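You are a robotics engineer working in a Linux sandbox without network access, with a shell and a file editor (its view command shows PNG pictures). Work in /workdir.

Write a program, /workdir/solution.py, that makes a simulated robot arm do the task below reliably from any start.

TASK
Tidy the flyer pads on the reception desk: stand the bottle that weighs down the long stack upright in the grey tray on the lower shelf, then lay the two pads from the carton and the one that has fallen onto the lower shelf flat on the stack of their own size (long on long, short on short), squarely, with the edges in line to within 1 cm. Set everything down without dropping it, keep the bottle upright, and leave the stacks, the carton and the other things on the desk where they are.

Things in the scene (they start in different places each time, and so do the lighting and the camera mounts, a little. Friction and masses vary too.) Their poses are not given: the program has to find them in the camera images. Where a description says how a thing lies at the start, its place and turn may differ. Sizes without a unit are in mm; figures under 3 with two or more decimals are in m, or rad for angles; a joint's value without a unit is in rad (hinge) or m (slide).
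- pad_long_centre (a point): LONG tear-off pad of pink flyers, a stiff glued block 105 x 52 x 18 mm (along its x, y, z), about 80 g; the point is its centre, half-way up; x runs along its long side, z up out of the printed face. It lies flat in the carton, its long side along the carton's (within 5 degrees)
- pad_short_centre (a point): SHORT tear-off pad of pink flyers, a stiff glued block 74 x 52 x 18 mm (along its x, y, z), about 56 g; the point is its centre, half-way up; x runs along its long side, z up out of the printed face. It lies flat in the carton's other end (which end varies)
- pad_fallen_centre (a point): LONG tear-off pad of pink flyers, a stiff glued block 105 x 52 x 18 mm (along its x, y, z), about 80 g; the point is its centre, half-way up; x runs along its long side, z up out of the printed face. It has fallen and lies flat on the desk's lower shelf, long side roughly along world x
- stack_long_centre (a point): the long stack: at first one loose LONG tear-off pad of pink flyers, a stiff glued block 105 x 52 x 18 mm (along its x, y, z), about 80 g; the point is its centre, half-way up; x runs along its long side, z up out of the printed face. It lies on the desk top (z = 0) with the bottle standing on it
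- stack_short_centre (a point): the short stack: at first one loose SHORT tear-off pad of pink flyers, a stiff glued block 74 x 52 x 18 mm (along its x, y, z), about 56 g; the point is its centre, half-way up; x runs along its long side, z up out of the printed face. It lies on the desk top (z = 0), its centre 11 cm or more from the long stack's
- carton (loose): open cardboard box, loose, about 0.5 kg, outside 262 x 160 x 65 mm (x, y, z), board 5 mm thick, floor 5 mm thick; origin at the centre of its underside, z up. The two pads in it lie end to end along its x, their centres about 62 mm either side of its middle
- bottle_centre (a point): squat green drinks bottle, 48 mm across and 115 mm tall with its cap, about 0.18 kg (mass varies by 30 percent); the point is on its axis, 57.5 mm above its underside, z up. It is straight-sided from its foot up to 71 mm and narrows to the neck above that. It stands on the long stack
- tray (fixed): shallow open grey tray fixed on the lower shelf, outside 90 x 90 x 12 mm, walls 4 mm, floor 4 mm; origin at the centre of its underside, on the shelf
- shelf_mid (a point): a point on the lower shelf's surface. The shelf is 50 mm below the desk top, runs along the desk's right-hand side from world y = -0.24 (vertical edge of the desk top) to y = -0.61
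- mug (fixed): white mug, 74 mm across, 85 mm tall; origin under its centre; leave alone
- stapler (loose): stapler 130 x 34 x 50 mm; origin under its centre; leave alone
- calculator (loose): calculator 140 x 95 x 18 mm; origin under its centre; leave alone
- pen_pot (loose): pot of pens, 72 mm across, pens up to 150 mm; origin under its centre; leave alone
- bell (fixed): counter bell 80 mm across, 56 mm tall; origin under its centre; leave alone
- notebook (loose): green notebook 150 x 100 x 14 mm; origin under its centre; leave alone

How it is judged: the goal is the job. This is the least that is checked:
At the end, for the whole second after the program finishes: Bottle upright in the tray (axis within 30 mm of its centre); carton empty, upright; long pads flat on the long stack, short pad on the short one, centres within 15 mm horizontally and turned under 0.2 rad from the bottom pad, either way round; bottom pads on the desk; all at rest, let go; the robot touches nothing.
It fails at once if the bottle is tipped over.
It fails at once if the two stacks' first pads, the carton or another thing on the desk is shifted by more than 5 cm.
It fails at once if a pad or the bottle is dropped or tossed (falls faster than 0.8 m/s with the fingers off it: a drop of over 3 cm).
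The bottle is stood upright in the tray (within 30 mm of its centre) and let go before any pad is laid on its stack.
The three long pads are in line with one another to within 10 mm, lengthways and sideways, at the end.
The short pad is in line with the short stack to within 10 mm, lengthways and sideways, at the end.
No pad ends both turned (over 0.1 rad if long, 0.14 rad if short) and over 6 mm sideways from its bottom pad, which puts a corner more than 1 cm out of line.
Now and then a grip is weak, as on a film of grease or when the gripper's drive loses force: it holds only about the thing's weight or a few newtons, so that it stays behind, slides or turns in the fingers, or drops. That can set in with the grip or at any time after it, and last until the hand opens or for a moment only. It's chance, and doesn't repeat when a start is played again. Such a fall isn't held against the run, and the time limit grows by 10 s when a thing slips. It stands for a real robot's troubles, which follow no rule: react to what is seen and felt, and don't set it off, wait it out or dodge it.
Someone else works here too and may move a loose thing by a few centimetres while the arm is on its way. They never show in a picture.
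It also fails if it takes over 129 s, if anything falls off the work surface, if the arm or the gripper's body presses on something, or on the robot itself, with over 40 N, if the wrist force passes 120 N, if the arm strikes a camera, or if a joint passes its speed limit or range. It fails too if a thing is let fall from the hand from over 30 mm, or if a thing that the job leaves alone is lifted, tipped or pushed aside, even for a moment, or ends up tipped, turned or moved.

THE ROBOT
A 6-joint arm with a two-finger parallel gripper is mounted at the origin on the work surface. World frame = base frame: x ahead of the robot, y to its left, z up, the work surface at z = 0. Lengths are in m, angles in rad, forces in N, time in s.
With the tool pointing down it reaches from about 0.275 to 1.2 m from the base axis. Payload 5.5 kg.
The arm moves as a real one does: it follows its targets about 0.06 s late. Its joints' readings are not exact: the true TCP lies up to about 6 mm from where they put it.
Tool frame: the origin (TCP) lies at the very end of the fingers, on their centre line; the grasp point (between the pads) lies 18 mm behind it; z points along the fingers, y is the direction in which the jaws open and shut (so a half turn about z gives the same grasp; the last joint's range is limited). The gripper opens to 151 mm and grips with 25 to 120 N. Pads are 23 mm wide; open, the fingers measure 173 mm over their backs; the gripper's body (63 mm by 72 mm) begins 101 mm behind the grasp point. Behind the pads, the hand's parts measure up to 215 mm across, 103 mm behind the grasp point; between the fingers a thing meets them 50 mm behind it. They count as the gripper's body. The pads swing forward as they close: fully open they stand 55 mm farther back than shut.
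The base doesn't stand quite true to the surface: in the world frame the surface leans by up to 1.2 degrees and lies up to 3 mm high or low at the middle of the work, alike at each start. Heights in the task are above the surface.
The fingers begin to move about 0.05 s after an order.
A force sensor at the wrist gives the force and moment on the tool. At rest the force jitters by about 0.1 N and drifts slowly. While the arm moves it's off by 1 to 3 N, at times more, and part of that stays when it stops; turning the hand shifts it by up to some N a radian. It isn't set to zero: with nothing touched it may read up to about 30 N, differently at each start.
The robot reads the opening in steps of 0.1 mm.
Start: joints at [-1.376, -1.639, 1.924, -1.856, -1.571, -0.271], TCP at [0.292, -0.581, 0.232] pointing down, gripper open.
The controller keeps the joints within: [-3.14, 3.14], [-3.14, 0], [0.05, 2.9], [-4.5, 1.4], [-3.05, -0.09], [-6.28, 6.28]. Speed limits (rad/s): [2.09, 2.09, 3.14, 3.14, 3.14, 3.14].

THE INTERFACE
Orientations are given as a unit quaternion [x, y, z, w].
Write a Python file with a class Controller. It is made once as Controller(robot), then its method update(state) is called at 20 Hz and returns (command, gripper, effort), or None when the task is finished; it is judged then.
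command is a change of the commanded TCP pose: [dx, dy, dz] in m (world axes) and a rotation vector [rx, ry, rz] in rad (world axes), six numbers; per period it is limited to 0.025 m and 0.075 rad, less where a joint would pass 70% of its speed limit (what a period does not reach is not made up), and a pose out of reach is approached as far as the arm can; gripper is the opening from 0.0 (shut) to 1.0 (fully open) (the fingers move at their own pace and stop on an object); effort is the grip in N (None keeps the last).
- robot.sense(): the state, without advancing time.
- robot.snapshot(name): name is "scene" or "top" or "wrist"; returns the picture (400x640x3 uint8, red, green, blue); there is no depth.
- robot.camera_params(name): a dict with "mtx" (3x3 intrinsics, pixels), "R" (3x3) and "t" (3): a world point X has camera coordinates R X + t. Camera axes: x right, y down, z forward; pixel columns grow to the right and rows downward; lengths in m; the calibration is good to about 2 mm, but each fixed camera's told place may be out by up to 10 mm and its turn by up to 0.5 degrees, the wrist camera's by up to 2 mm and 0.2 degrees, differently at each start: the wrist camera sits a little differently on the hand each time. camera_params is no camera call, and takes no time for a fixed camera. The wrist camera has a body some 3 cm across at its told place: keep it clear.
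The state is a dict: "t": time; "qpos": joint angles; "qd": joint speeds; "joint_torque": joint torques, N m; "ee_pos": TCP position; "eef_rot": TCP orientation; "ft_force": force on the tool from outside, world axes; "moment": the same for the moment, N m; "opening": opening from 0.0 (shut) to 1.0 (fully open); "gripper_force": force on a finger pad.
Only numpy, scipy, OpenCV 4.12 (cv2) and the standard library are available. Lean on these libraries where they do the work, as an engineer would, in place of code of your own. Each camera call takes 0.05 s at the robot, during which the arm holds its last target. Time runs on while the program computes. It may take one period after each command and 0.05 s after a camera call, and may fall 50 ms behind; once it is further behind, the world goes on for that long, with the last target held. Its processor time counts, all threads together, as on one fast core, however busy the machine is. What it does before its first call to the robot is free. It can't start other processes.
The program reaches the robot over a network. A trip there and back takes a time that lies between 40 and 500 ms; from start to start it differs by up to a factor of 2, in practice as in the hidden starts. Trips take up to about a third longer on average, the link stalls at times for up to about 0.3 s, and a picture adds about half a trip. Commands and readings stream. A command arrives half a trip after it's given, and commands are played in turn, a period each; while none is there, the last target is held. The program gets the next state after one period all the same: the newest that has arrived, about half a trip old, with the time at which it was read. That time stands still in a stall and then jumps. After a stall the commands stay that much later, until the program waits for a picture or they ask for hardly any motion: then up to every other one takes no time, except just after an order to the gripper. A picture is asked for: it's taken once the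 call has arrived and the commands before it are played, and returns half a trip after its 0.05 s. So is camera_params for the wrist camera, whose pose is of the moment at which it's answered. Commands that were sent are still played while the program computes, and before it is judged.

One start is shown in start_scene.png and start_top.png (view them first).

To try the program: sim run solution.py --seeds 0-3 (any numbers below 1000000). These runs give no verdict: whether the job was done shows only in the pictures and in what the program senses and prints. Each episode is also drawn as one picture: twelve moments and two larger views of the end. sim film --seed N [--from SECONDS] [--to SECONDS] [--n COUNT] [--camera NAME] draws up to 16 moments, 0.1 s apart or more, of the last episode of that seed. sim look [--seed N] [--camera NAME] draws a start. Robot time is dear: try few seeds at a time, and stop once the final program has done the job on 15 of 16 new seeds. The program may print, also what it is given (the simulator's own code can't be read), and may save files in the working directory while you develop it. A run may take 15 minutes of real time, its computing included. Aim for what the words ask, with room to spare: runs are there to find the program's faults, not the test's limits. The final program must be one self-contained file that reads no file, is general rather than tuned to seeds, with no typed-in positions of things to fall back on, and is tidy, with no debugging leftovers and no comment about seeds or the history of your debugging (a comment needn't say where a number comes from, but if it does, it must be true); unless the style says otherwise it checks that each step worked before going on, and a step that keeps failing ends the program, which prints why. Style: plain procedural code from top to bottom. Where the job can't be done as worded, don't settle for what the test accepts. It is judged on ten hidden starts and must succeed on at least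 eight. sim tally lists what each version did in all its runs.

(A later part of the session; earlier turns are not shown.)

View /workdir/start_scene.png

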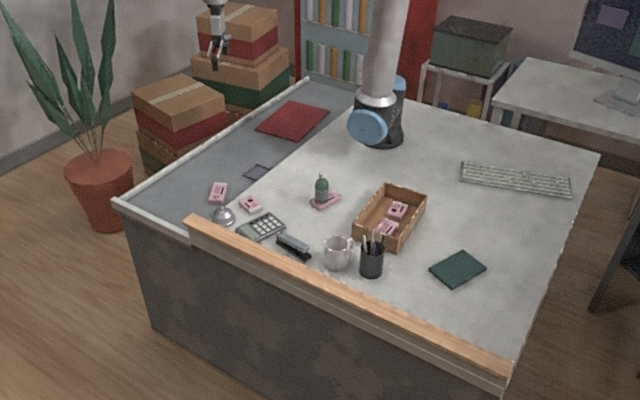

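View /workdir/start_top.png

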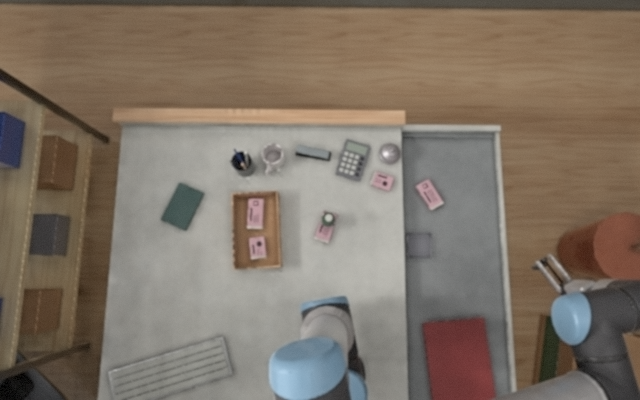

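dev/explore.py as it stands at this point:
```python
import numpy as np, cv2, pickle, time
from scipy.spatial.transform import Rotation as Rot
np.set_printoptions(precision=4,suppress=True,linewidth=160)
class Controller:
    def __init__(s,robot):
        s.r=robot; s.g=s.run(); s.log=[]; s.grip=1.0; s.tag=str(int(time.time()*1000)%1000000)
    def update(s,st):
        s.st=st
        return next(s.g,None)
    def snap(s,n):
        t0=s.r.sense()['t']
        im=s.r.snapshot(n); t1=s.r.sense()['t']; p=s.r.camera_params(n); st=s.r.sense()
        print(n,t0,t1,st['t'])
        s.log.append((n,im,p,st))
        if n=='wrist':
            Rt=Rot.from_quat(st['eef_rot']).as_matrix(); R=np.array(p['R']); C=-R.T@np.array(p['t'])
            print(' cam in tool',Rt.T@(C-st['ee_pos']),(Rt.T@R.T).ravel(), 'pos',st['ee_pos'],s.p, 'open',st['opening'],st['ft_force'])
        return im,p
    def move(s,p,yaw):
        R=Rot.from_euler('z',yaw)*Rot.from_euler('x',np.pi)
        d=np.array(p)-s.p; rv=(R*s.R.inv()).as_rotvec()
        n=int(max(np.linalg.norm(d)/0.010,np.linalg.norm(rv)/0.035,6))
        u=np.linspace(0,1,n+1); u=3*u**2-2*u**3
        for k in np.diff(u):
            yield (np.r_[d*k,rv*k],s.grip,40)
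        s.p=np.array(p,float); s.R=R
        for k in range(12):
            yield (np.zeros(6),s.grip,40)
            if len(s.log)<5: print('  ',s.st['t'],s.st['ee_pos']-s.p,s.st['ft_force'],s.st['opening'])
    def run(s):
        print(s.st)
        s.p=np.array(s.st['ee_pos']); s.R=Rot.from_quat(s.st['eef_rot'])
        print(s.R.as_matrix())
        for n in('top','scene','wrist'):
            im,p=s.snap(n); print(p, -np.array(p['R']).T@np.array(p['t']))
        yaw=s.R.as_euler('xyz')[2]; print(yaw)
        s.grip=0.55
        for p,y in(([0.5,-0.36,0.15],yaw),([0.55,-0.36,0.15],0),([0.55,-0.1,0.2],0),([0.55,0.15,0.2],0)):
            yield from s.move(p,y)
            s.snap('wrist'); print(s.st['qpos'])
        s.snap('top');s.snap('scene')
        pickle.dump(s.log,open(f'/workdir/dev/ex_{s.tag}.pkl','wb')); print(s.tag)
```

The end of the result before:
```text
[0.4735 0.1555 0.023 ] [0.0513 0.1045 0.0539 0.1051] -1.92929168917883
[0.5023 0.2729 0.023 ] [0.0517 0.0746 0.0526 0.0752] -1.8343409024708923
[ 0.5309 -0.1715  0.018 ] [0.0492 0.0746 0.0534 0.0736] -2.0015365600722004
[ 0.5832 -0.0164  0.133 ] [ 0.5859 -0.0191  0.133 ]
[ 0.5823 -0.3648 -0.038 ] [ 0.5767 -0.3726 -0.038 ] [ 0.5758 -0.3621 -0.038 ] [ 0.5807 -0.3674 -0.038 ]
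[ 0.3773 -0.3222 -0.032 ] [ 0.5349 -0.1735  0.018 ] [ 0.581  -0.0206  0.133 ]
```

```bash
cd /workdir; python3 - <<'E'
s=open('dev/explore.py').read()
s=s[:s.index('    def run(s):')].replace("if len(s.log)<5: print","if False: print").replace("range(12)","range(5)")
s+='''    def wait(s,n,pr=False):
        for k in range(n):
            yield (np.zeros(6),s.grip,40)
            if pr: print('  ',s.st['t'],s.st['ee_pos'][2].round(4),s.st['ft_force'],round(s.st['opening']*151,1),round(s.st['gripper_force'],1))
    def touch(s,maxd):
        yield from s.wait(8)
        f0=s.st['ft_force'].copy()
        for i in range(int(maxd/0.0002)):
            s.p[2]-=0.0002
            yield (np.r_[0,0,-0.0002,0,0,0],s.grip,40)
            f=s.st['ft_force']-f0
            if f[2]>0.5: print('   ',s.st['t'],s.p[2].round(4),s.st['ee_pos'][2].round(4),f)
            if f[2]>2: break
        yield from s.wait(10)
        print('rest',s.p[2],s.st['ee_pos'][2],s.st['ft_force']-f0)
    def run(s):
        s.p=np.array(s.st['ee_pos']); s.R=Rot.from_quat(s.st['eef_rot'])
        s.grip=0.5
        yield from s.move([0.578,-0.366,0.10],0); s.snap('wrist')
        yield from s.move([0.584,-0.018,0.16],0); s.snap('wrist')
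        yield from s.move([0.584,-0.018,0.16],-1.57); s.snap('wrist')
        yield from s.move([0.4735,0.1555,0.12],-1.929); s.snap('wrist')
        yield from s.move([0.4735,0.1555,0.06],-1.929); s.snap('wrist')
        yield from s.move([0.4735,0.1555,0.10],-1.929)
        yield from s.move([0.531,-0.1715,0.16],-2.0); s.snap('wrist')
        yield from s.move([0.531,-0.1715,0.05],-2.0); s.snap('wrist')
        yield from s.move([0.531,-0.1715,0.004],-2.0); s.snap('wrist')
        s.grip=0.2
        yield from s.wait(20,True); s.snap('wrist')
        yield from s.move([0.531,-0.1715,0.03],-2.0); s.snap('wrist')
        yield from s.move([0.531,-0.1715,0.007],-2.0)
        yield from s.touch(0.008)
        s.grip=0.45
        yield from s.wait(16,True)
        yield from s.move([0.531,-0.1715,0.05],-2.0); s.snap('wrist')
        yield from s.move([0.42,-0.1,0.05],-1.0)
        s.grip=52/151
        yield from s.move([0.42,-0.1,0.008],-1.0)
        yield from s.touch(0.022); s.snap('wrist'); s.snap('scene')
        yield from s.move([0.42,-0.1,0.03],-1.0)
        pickle.dump(s.log,open(f'/workdir/dev/e2.pkl','wb'))
'''
open('dev/explore2.py','w').write(s)
E
sed -i 's/\[0.584,-0.018,0.16\],0); s.snap/[0.578,-0.366,0.16],0); yield from s.move([0.584,-0.018,0.16],0); s.snap/; s/yield from s.move(\[0.4735,0.1555,0.12\],-1.929); s.snap/yield from s.move([0.4735,0.1555,0.16],-1.929); s.snap/; s/s.move(\[0.4735,0.1555,0.10\],-1.929)/s.move([0.4735,0.1555,0.16],-1.929)/' dev/explore2.py
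sim run dev/explore2.py --seeds 0 | grep -v "cam in"
python3 -c "
import cv2,numpy as np,pickle,glob
L=pickle.load(open('dev/e2.pkl','rb'))
im=[l[1][:,:,::-1] for l in L][:12]
cv2.imwrite('dev/m.png',np.vstack([np.hstack(im[i:i+3]) for i in range(0,12,3)]))"
```

View /workdir/dev/m.png

```text
seed 0: stopped at 35.63 s: the force at the wrist passed 120 N (35.63 s)
  peaks (forces smoothed over 0.04 s; joint_speed as a share of its limit): {'wrist_N': 121.68, 'joint_speed': 0.34}
  printed:
    wrist 1.9917 2.55 2.9
    wrist 5.4333 6.0 6.325
    wrist 8.775 9.3417 9.6917
    wrist 10.9417 11.5333 11.8833
    wrist 12.6 13.2 13.5333
    wrist 16.15 16.7333 17.0583
    wrist 17.8 18.4167 18.7333
    wrist 19.3083 19.85 20.1833
       20.2417 0.004 [  7.8961  13.1823 -21.9615] 75.5 0.0
       20.2833 0.004 [  7.6701  12.9595 -22.102 ] 75.5 0.0
       20.3417 0.004 [  8.0829  12.9468 -22.0626] 75.5 0.0
       20.3833 0.004 [  7.9524  13.2208 -22.1328] 75.5 0.0
       20.4167 0.004 [  7.8424  13.1268 -22.0876] 75.5 0.0
       20.4917 0.004 [  7.7219  13.0964 -22.3332] 75.5 0.0
       20.5083 0.004 [  8.022   13.2503 -22.2722] 75.5 0.0
       20.5583 0.004 [  7.9509  13.098  -22.123 ] 75.5 0.0
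       20.6417 0.004 [  8.0631  12.7875 -22.3305] 63.9 0.0
       20.6833 0.004 [  8.0593  12.9582 -22.1266] 57.2 0.0
       20.725 0.004 [ 1.464  17.2436  2.8181] 50.9 22.9
       20.7917 0.0044 [  6.1237  14.2133 -13.6469] 49.7 40.2
       20.8417 0.0044 [  6.243   14.1683 -13.6994] 49.7 40.1
       20.8833 0.0044 [  6.0469  14.2716 -13.5261] 49.7 40.1
       20.9083 0.0044 [  6.1417  14.4747 -13.7242] 49.7 40.1
       20.9417 0.0044 [  6.169   14.1934 -13.6543] 49.7 40.1
       21.0417 0.0044 [  6.0579  14.3022 -13.6308] 49.7 40.1
       21.0917 0.0044 [  6.2806  14.3137 -13.7048] 49.7 40.1
       21.1417 0.0044 [  5.9613  14.3895 -13.5758] 49.7 40.1
       21.175 0.0044 [  5.9272  14.3433 -13.6727] 49.7 40.1
    wrist 21.175 21.7583 22.0917
    wrist 22.6583 23.25 23.5833
        25.5417 0.003 0.0045 [-0.7631  0.6939  3.908 ]
    rest 0.003000000000000005 0.004204249026423412 [-7.8544  5.3727 29.9403]
       26.0917 0.0042 [-0.0646 18.0383  6.8286] 49.6 44.4
       26.1417 0.0042 [-0.004  18.2006  6.7753] 49.6 44.4
       26.175 0.0042 [-0.02   18.3161  6.7148] 49.6 44.4
       26.2167 0.0042 [-0.1466 18.277   6.7188] 49.6 44.4
       26.2583 0.0042 [ 0.0884 18.2257  6.8914] 49.6 44.4
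       26.3333 0.0042 [ 0.1225 18.1712  6.8472] 49.6 44.4
       26.3667 0.0042 [-0.0295 18.0238  6.8533] 49.6 44.4
       26.4417 0.0042 [ 0.1313 18.2806  6.8738] 49.6 44.4
       26.4917 0.0036 [  7.7804  13.2571 -22.0392] 56.0 0.0
       26.5417 0.0032 [  7.708   13.3139 -22.2264] 63.9 0.0
       26.575 0.0031 [  7.7709  12.8692 -22.3236] 67.4 0.0
       26.625 0.003 [  7.8595  12.5982 -22.2043] 67.9 0.0
       26.6917 0.003 [  7.6973  13.0455 -22.2712] 67.9 0.0
       26.7417 0.003 [  7.5963  13.0247 -22.3878] 67.9 0.0
       26.7917 0.003 [  7.5301  12.985  -22.5776] 67.9 0.0
       26.8333 0.003 [  7.6731  12.9715 -22.0799] 67.9 0.0
    wrist 27.3917 27.975 28.3417
        35.0917 -0.0086 -0.0065 [0.191  0.5178 1.7679]
        35.1417 -0.0088 -0.0066 [-4.7637  4.4688 13.3241]
seed 0 drawn, picture: /workdir/pics/film_2_0.png
1 run
Traceback (most recent call last):
  File "<string>", line 3, in <module>
    L=pickle.load(open('dev/e2.pkl','rb'))
                  ~~~~^^^^^^^^^^^^^^^^^^^
FileNotFoundError: [Errno 2] No such file or directory: 'dev/e2.pkl'
```

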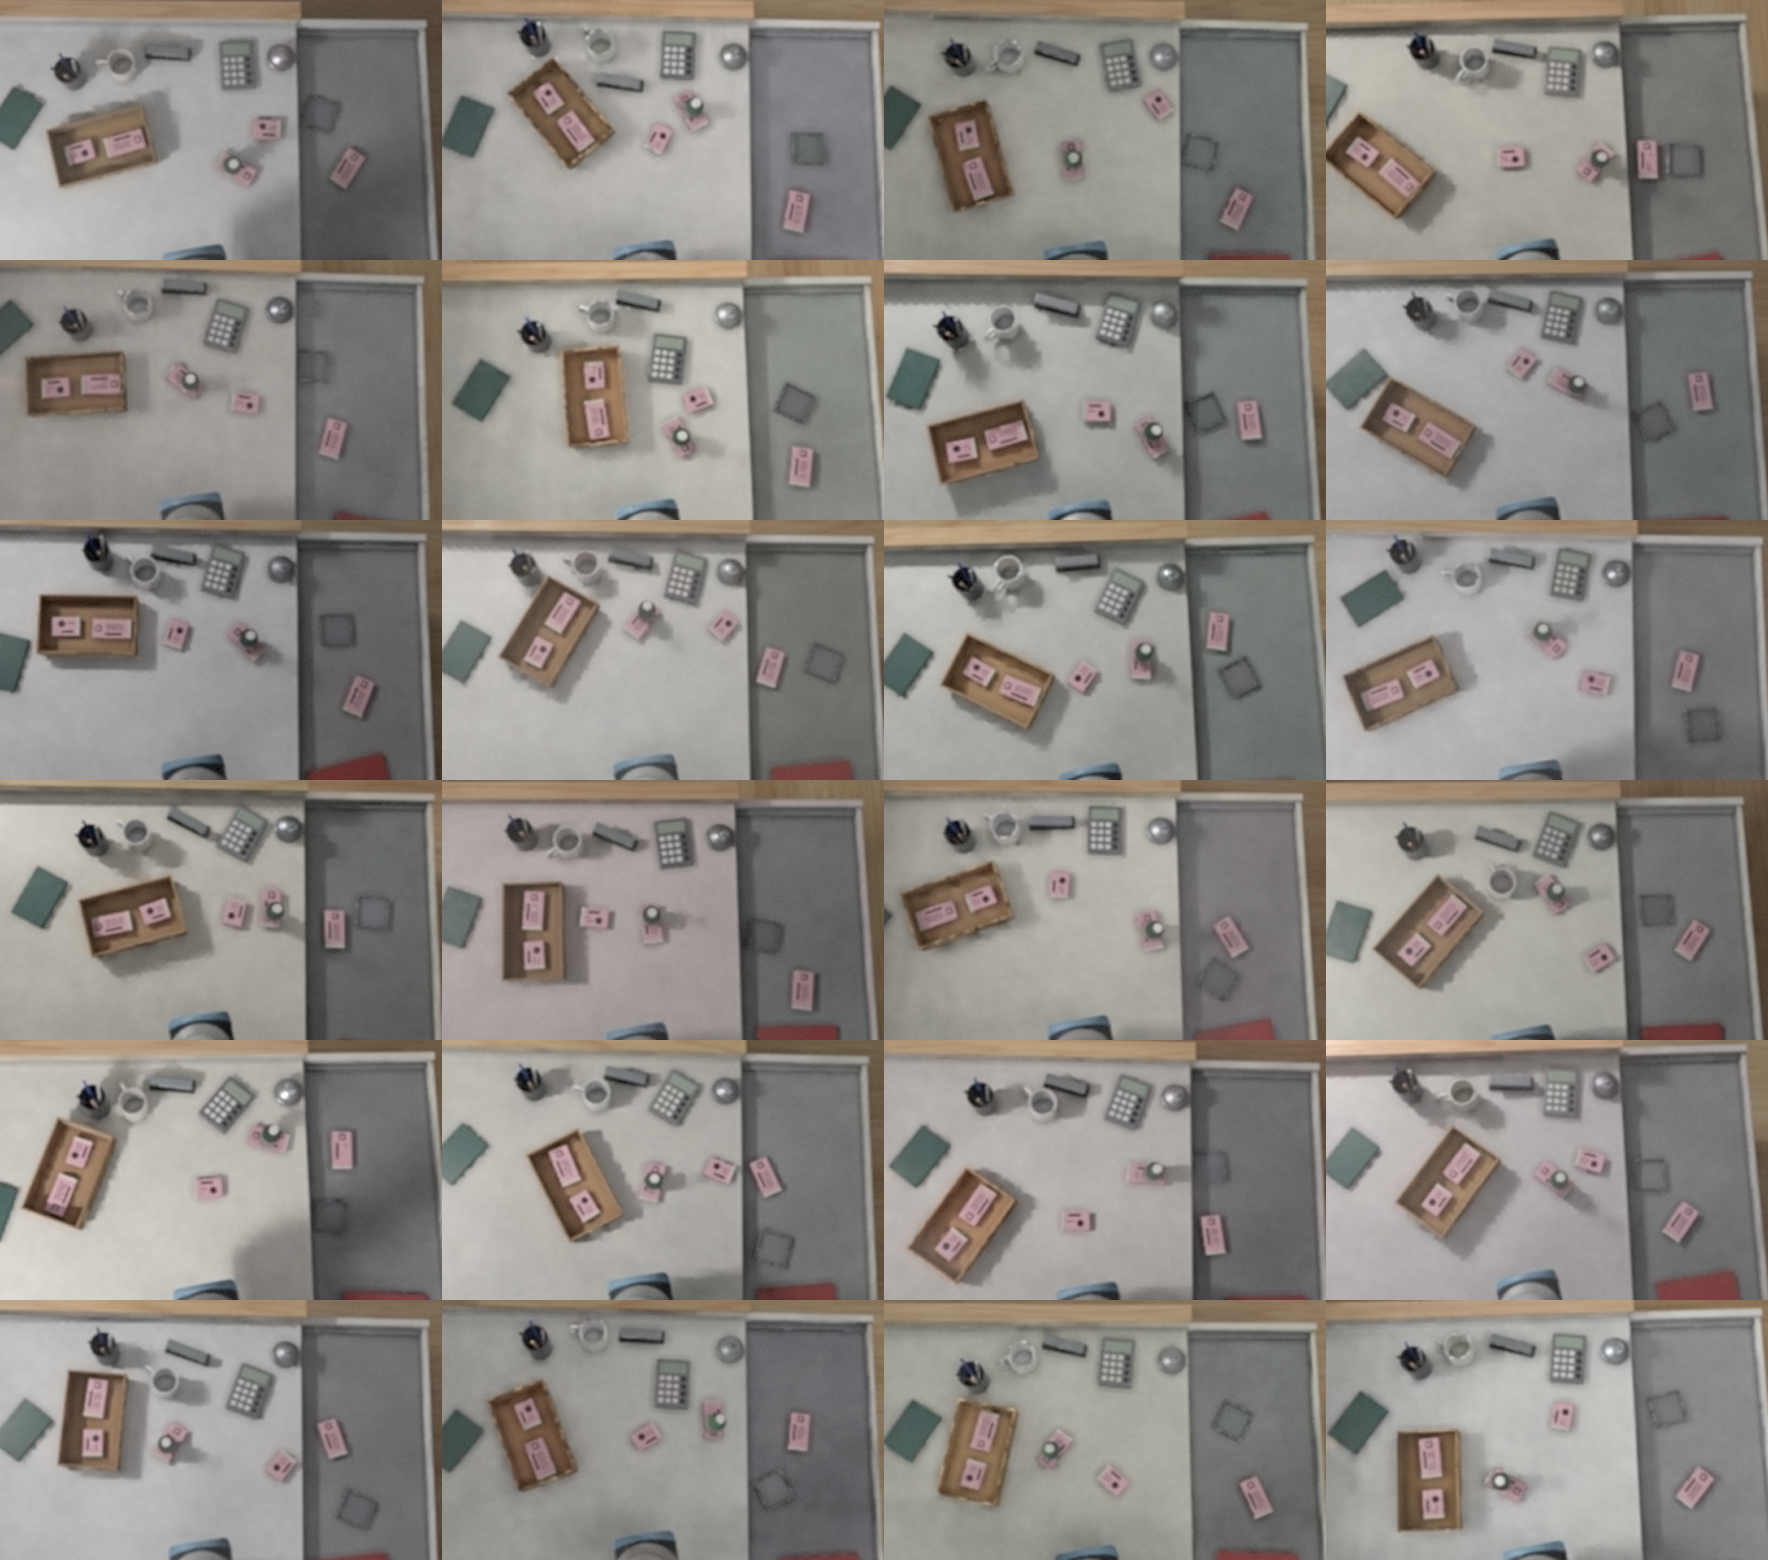

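```bash
cd /workdir; python3 - <<'E'
s=open('dev/explore2.py').read()
s=s.replace("        return im,p\n","        pickle.dump(s.log,open(f'/workdir/dev/e2.pkl','wb'))\n        return im,p\n")
s=s[:s.index("        yield from s.move([0.531,-0.1715,0.007],-2.0)")]
s=s.replace("s.wait(20,True)","s.wait(16)")
s+='''        yield from s.move([0.531,-0.1715,0.005],-2.0)
        s.grip=0.45
        yield from s.wait(10)
        yield from s.move([0.531,-0.1715,0.15],-2.0)
        s.grip=0.55
        yield from s.move([0.584,-0.018,0.15],-0.8); s.snap('wrist')
        yield from s.move([0.584,-0.018,0.072],-0.8); s.snap('wrist')
        s.grip=0.0
        yield from s.wait(18,True)
        yield from s.move([0.584,-0.018,0.09],-0.8); s.snap('wrist'); s.snap('scene')
        yield from s.move([0.55,-0.366,0.09],0); s.snap('wrist')
        yield from s.move([0.55,-0.366,0.03],0); s.snap('wrist')
'''
open('dev/explore2.py','w').write(s)
E
sim run dev/explore2.py --seeds 0 | grep -v "cam in"
python3 -c "
import cv2,numpy as np,pickle,glob
L=pickle.load(open('dev/e2.pkl','rb'));print(len(L))
im=[l[1][:,:,::-1] for l in L]
im=im[:13]+im[14:]
cv2.imwrite('dev/m.png',np.vstack([np.hstack(im[i:i+3]) for i in range(0,15,3)]))"
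```

View /workdir/dev/m.png

```text
seed 0: ran (38.51 s)
  peaks (forces smoothed over 0.04 s; joint_speed as a share of its limit): {'wrist_N': 10.62, 'joint_speed': 0.37}
  printed:
    wrist 1.9917 2.55 2.9
    wrist 5.4333 6.0 6.325
    wrist 8.775 9.3417 9.6917
    wrist 10.9417 11.5333 11.8833
    wrist 12.6 13.2 13.5333
    wrist 16.15 16.7333 17.0583
    wrist 17.8 18.4167 18.7333
    wrist 19.3083 19.85 20.1833
    wrist 20.9417 21.5583 21.8833
    wrist 22.4333 23.0333 23.4083
    wrist 27.3583 27.975 28.3417
    wrist 28.9417 29.5583 29.8833
       29.925 0.072 [  6.6135  13.5614 -22.5729] 83.1 0.0
       29.9667 0.072 [  6.6765  13.8293 -22.3444] 83.1 0.0
       30.0167 0.072 [  6.4508  13.6219 -22.5983] 83.1 0.0
       30.0667 0.072 [  6.5688  13.4966 -22.5502] 83.1 0.0
       30.1333 0.072 [  6.3804  13.5113 -22.6649] 83.1 0.0
       30.15 0.072 [  6.3736  13.374  -22.3841] 83.1 0.0
       30.15 0.072 [  6.3736  13.374  -22.3841] 83.1 0.0
       30.15 0.072 [  6.3736  13.374  -22.3841] 83.1 0.0
       30.3167 0.072 [  6.4673  13.5321 -22.6651] 75.4 0.0
       30.3833 0.072 [  6.5552  13.544  -23.0728] 64.7 0.0
       30.4167 0.072 [  6.6843  13.6086 -22.7265] 59.3 0.0
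       30.4667 0.072 [  6.6609  13.7592 -22.7338] 51.4 0.0
       30.5167 0.0723 [ 5.5315 11.4166 -9.9092] 45.2 39.9
       30.5833 0.0725 [  6.7952  12.9917 -17.1605] 45.0 41.9
       30.6083 0.0725 [  6.8532  13.1492 -16.7307] 45.0 41.9
       30.6417 0.0725 [  6.9602  13.2519 -16.7255] 45.0 41.9
       30.7083 0.0725 [  6.8797  13.2199 -16.99  ] 45.0 41.9
       30.775 0.0725 [  7.1206  13.3431 -16.8644] 45.0 41.9
    wrist 31.325 31.8167 32.2417
    scene 32.2417 32.7833 32.7833
    wrist 34.7 35.2917 35.6083
    wrist 36.1417 36.7 37.05
seed 0 drawn, picture: /workdir/pics/film_3_0.png
1 run
16
```

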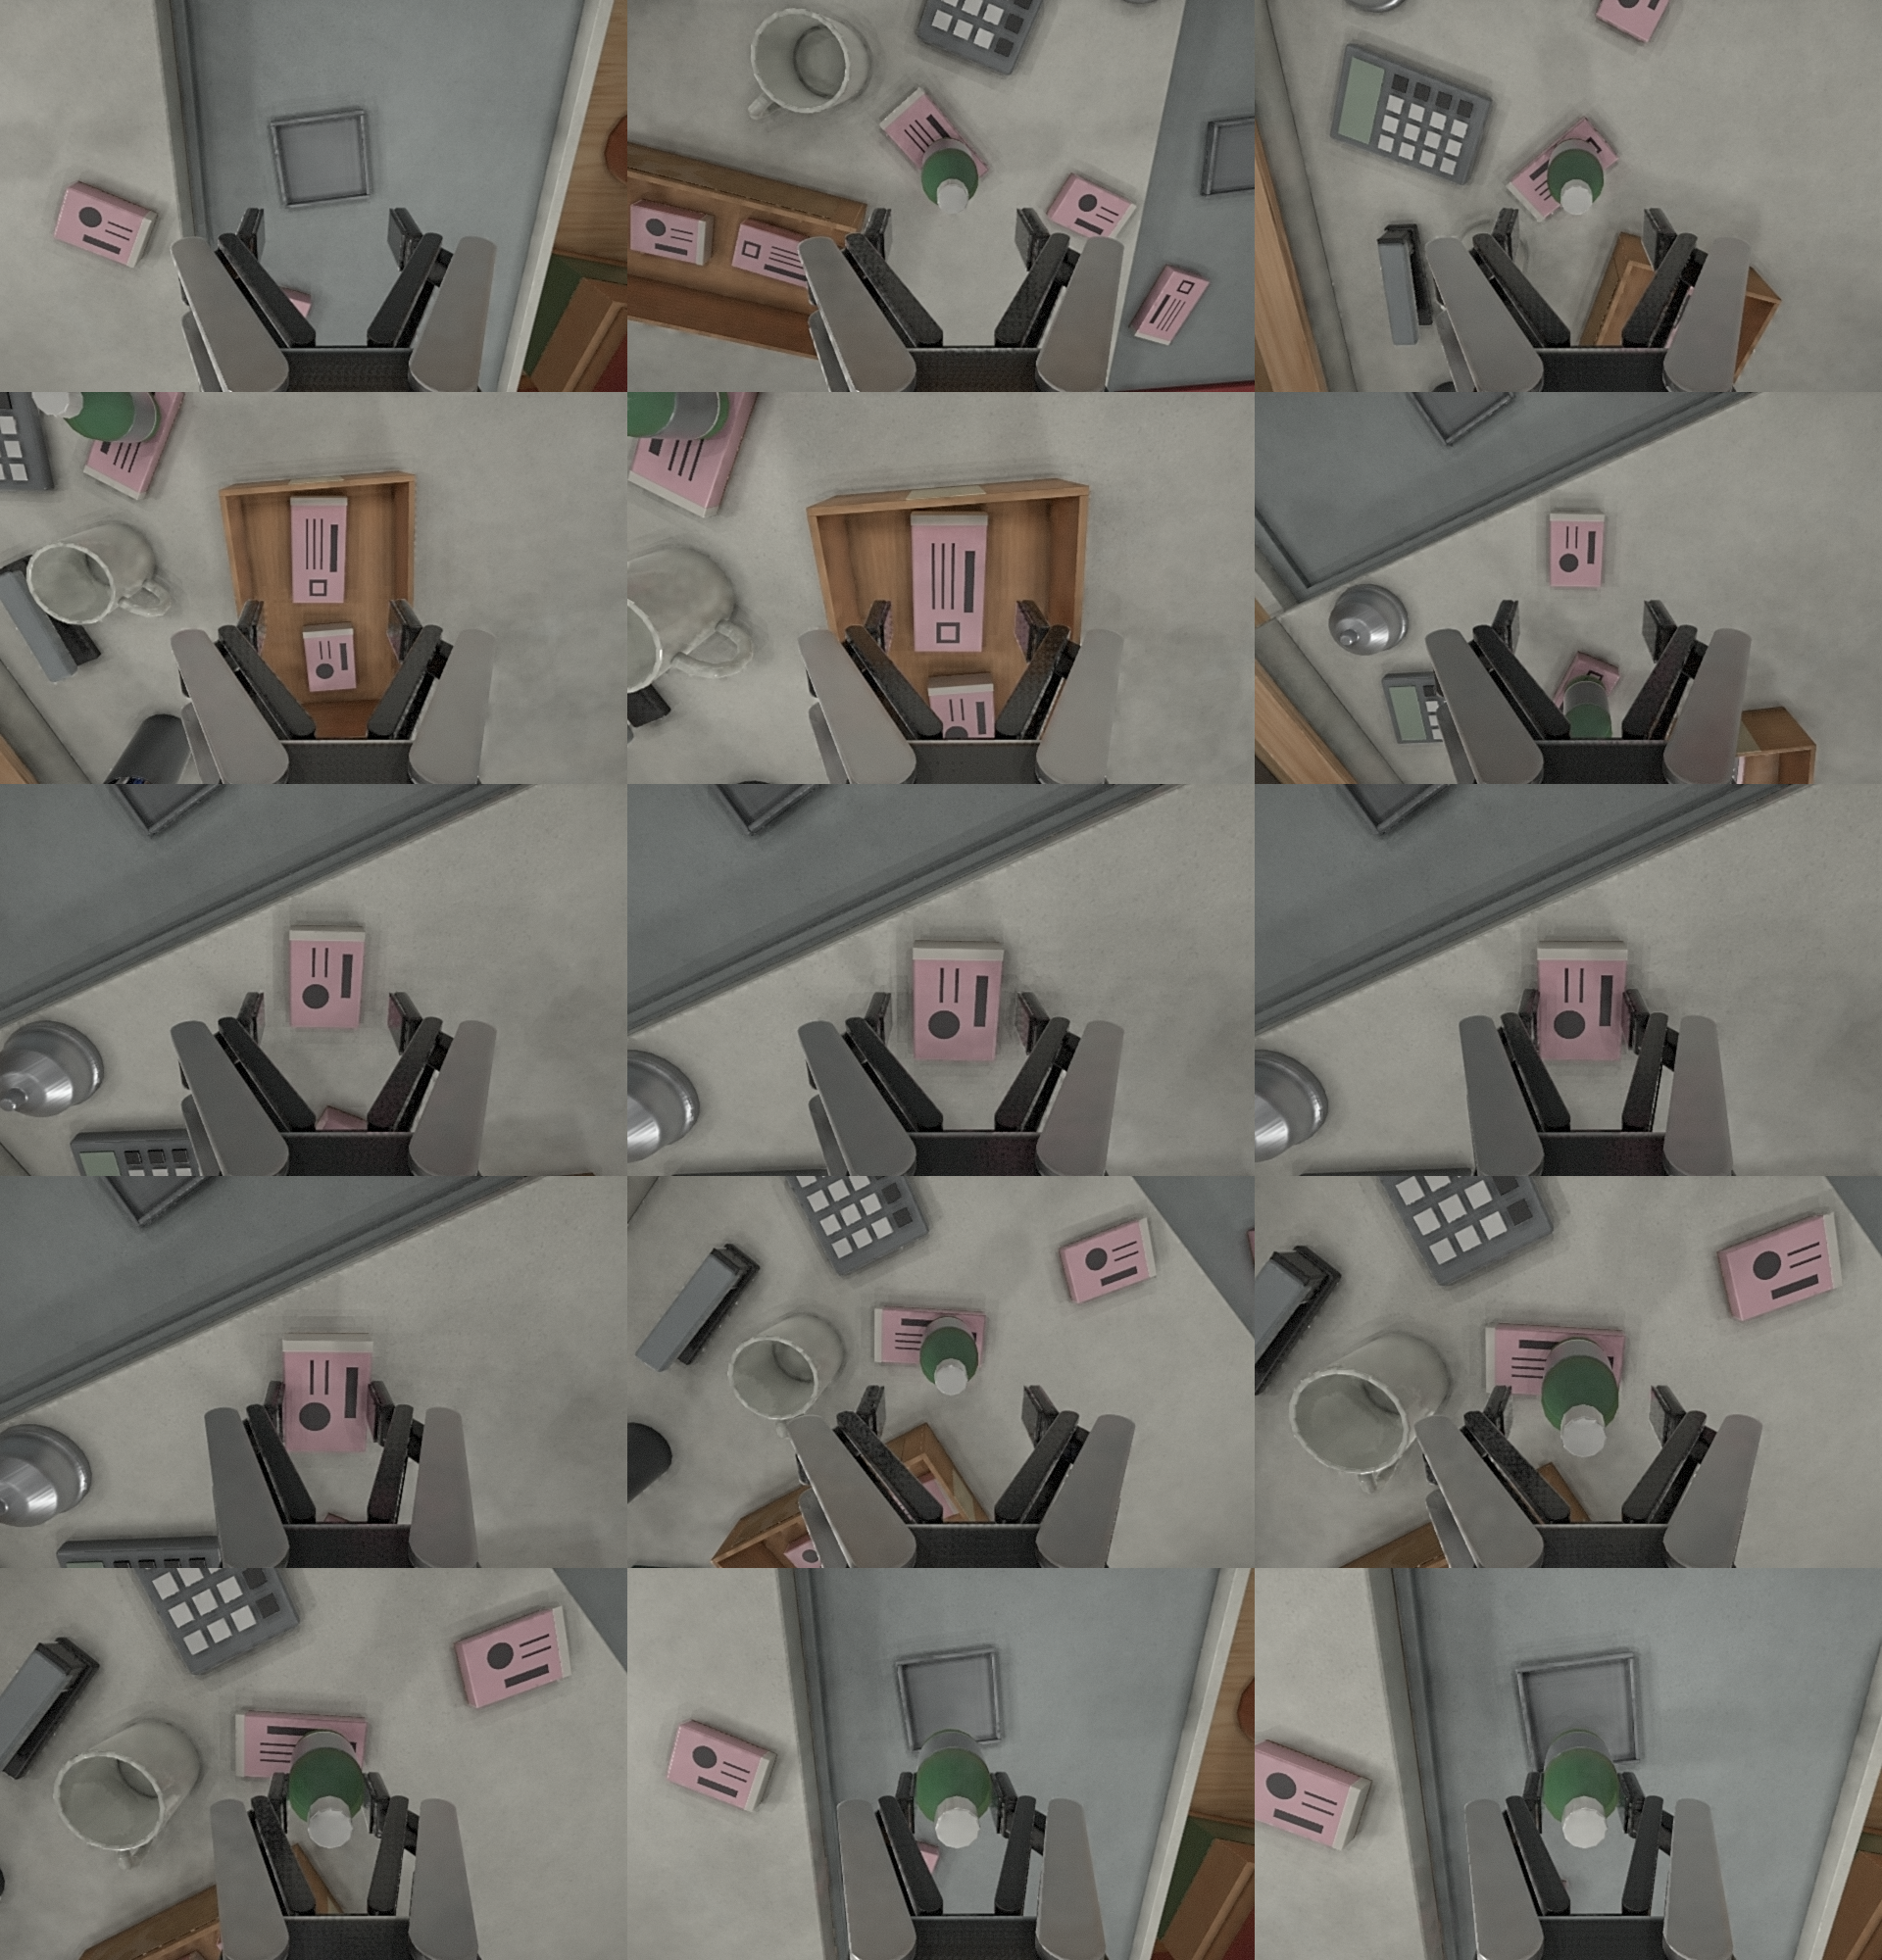

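```bash
cd /workdir; cat > dev/a2.py <<'E'
import cv2,numpy as np,pickle,glob
np.set_printoptions(precision=4,suppress=True,linewidth=160)
L=pickle.load(open('dev/e2.pkl','rb'))
def rect(i,c,yaw,S=8):
    _,im,p,st=L[i]
    ex=np.array([np.cos(yaw),np.sin(yaw),0]);ey=np.array([-ex[1],ex[0],0])
    o=np.array(c)-ex*.06+ey*.035
    H=p['mtx']@np.c_[p['R']@ex/1000/S,-p['R']@ey/1000/S,p['R']@o+p['t']]
    r=cv2.warpPerspective(im[:,:,::-1],H,(120*S,70*S),flags=cv2.INTER_CUBIC|cv2.WARP_INVERSE_MAP)
    return r
out=[rect(3,[0.4735,0.1555,.023],-1.929),rect(4,[0.4735,0.1555,.023],-1.929),rect(5,[0.531,-0.1715,.018],-2.0),rect(7,[0.531,-0.1715,.018],-2.0)]
cv2.imwrite('dev/m.png',np.vstack([np.hstack(out[:2]),np.hstack(out[2:])]))
z=lambda a:cv2.resize(a[:,:,::-1],None,fx=5,fy=5,interpolation=cv2.INTER_CUBIC)
cv2.imwrite('dev/m2.png',np.hstack([z(L[i][1][130:300,270:400]) for i in (10,11,14)]))
E
python3 dev/a2.py
```

View /workdir/dev/m.png

View /workdir/dev/m2.png

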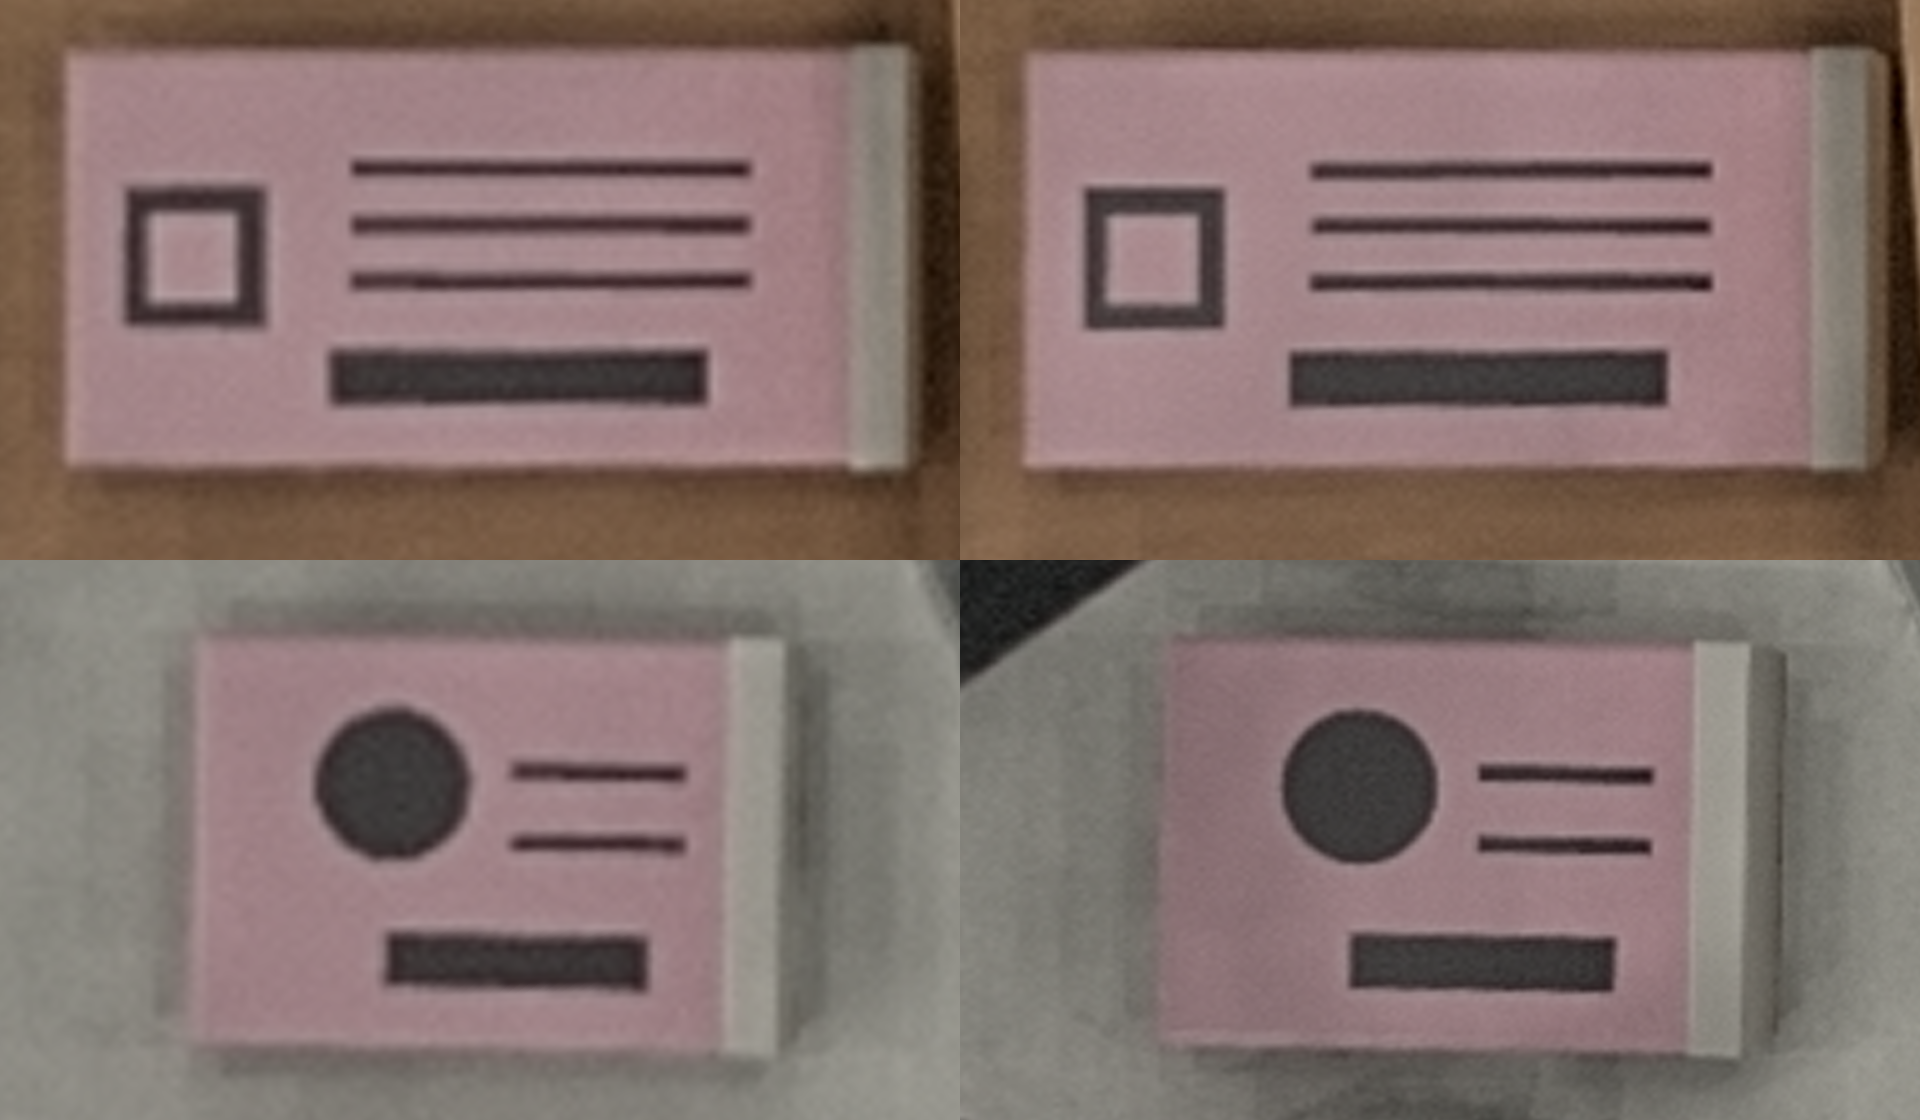

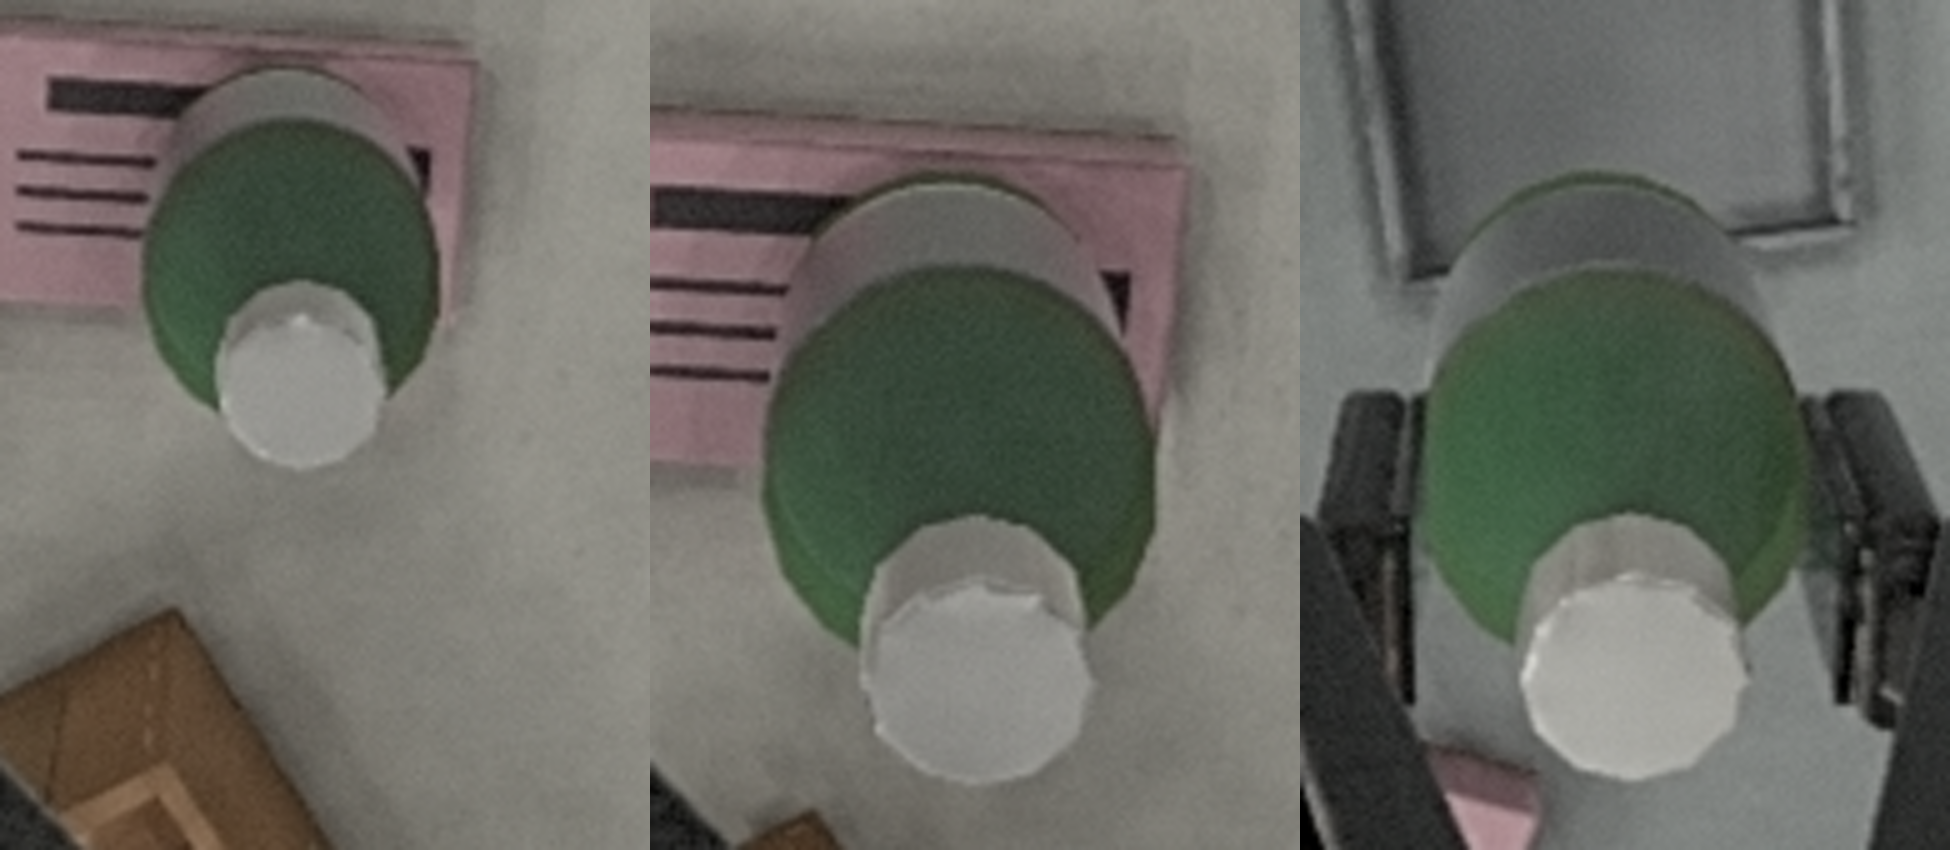

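```bash
cd /workdir; cat > dev/a3.py <<'E'
import cv2,numpy as np,pickle,glob
np.set_printoptions(precision=2,suppress=True,linewidth=160)
out=[]
for i in range(30):
    im=cv2.imread(f'dev/top/{i}.png')[110:310,170:510,::-1].astype(np.float32)
    f=cv2.GaussianBlur(im,(0,0),.8)+4
    rg=np.log(f[...,0]/f[...,1]);bg=np.log(f[...,2]/f[...,1])
    grey=np.hypot(rg,bg)<.15
    r0,b0=np.median(rg[grey]),np.median(bg[grey])
    rg-=r0;bg-=b0
    pink=(rg>.13)&(rg<.55)&(bg>0.0)&(bg>rg*.12)
    green=(rg<-.12)&(bg<-.04)&(bg<rg*.35)
    brown=(rg>.15)&(bg<-.18)
    print(i,np.array([r0,b0]),np.percentile(rg[pink],[10,50,90]),np.percentile(bg[pink],[10,50,90]),green.sum(),np.median(rg[green]).round(2),np.median(bg[green]).round(2))
    o=im[...,::-1].astype(np.uint8)//2;o[pink]=(255,0,255);o[green]=(0,255,0);o[brown]=(0,128,255);out.append(o)
cv2.imwrite('dev/m.png',np.vstack([np.hstack(out[i:i+5]) for i in range(0,30,5)]))
E
python3 dev/a3.py
```

View /workdir/dev/m.png

```text
0 [ 0.01 -0.04] [0.14 0.18 0.2 ] [0.03 0.07 0.08] 25 -0.15 -0.12
1 [ 0.01 -0.02] [0.14 0.18 0.2 ] [0.03 0.05 0.05] 0 nan nan
2 [ 0.01 -0.  ] [0.14 0.19 0.21] [0.03 0.05 0.06] 0 nan nan
3 [ 0.01 -0.04] [0.14 0.18 0.21] [0.05 0.07 0.08] 1 -0.12 -0.09
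4 [ 0.03 -0.01] [0.14 0.16 0.18] [0.03 0.05 0.05] 31 -0.14 -0.13
5 [-0.   -0.02] [0.15 0.19 0.21] [0.04 0.06 0.07] 0 nan nan
6 [ 0.01 -0.01] [0.14 0.17 0.19] [0.03 0.05 0.05] 0 nan nan
7 [ 0.01 -0.02] [0.14 0.18 0.2 ] [0.04 0.07 0.08] 26 -0.14 -0.11
8 [ 0.   -0.05] [0.15 0.19 0.22] [0.04 0.08 0.09] 0 nan nan
9 [ 0.02 -0.05] [0.15 0.18 0.21] [0.05 0.08 0.09] 0 nan nan
10 [ 0.02 -0.03] [0.14 0.17 0.19] [0.04 0.06 0.07] 0 nan nan
11 [ 0.01 -0.04] [0.15 0.19 0.21] [0.05 0.07 0.08] 0 nan nan
12 [-0.01 -0.03] [0.15 0.2  0.22] [0.04 0.06 0.07] 10 -0.14 -0.12
13 [ 0.   -0.01] [0.14 0.18 0.2 ] [0.03 0.05 0.05] 0 nan nan
14 [ 0.01 -0.  ] [0.14 0.18 0.21] [0.03 0.05 0.06] 3 -0.13 -0.08
15 [ 0.01 -0.02] [0.14 0.16 0.18] [0.03 0.04 0.05] 0 nan nan
16 [ 0.   -0.03] [0.15 0.19 0.21] [0.04 0.07 0.08] 13 -0.13 -0.12
17 [ 0.01 -0.  ] [0.14 0.17 0.19] [0.03 0.04 0.05] 0 nan nan
18 [ 0.02 -0.05] [0.14 0.17 0.19] [0.05 0.08 0.09] 0 nan nan
19 [ 0.04 -0.01] [0.13 0.15 0.17] [0.04 0.05 0.06] 0 nan nan
20 [ 0.01 -0.05] [0.14 0.18 0.26] [0.05 0.08 0.1 ] 12 -0.13 -0.09
21 [ 0.01 -0.04] [0.14 0.17 0.21] [0.04 0.07 0.09] 0 nan nan
22 [ 0.02 -0.03] [0.15 0.19 0.22] [0.05 0.07 0.09] 16 -0.14 -0.08
23 [ 0.01 -0.03] [0.14 0.17 0.19] [0.04 0.07 0.08] 0 nan nan
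24 [ 0.03 -0.02] [0.14 0.17 0.2 ] [0.03 0.06 0.07] 0 nan nan
25 [ 0.03 -0.  ] [0.14 0.15 0.17] [0.03 0.05 0.05] 0 nan nan
26 [ 0.01 -0.  ] [0.14 0.17 0.19] [0.03 0.04 0.05] 0 nan nan
27 [ 0.01 -0.03] [0.14 0.19 0.21] [0.04 0.06 0.07] 44 -0.18 -0.15
28 [ 0.   -0.05] [0.14 0.19 0.21] [0.04 0.08 0.1 ] 0 nan nan
29 [ 0.   -0.01] [0.15 0.18 0.2 ] [0.03 0.05 0.05] 0 nan nan
numpy/_core/fromnumeric.py:3860: RuntimeWarning: Mean of empty slice.
  return _methods._mean(a, axis=axis, dtype=dtype,
numpy/_core/_methods.py:144: RuntimeWarning: invalid value encountered in divide
  ret = ret.dtype.type(ret / rcount)
```

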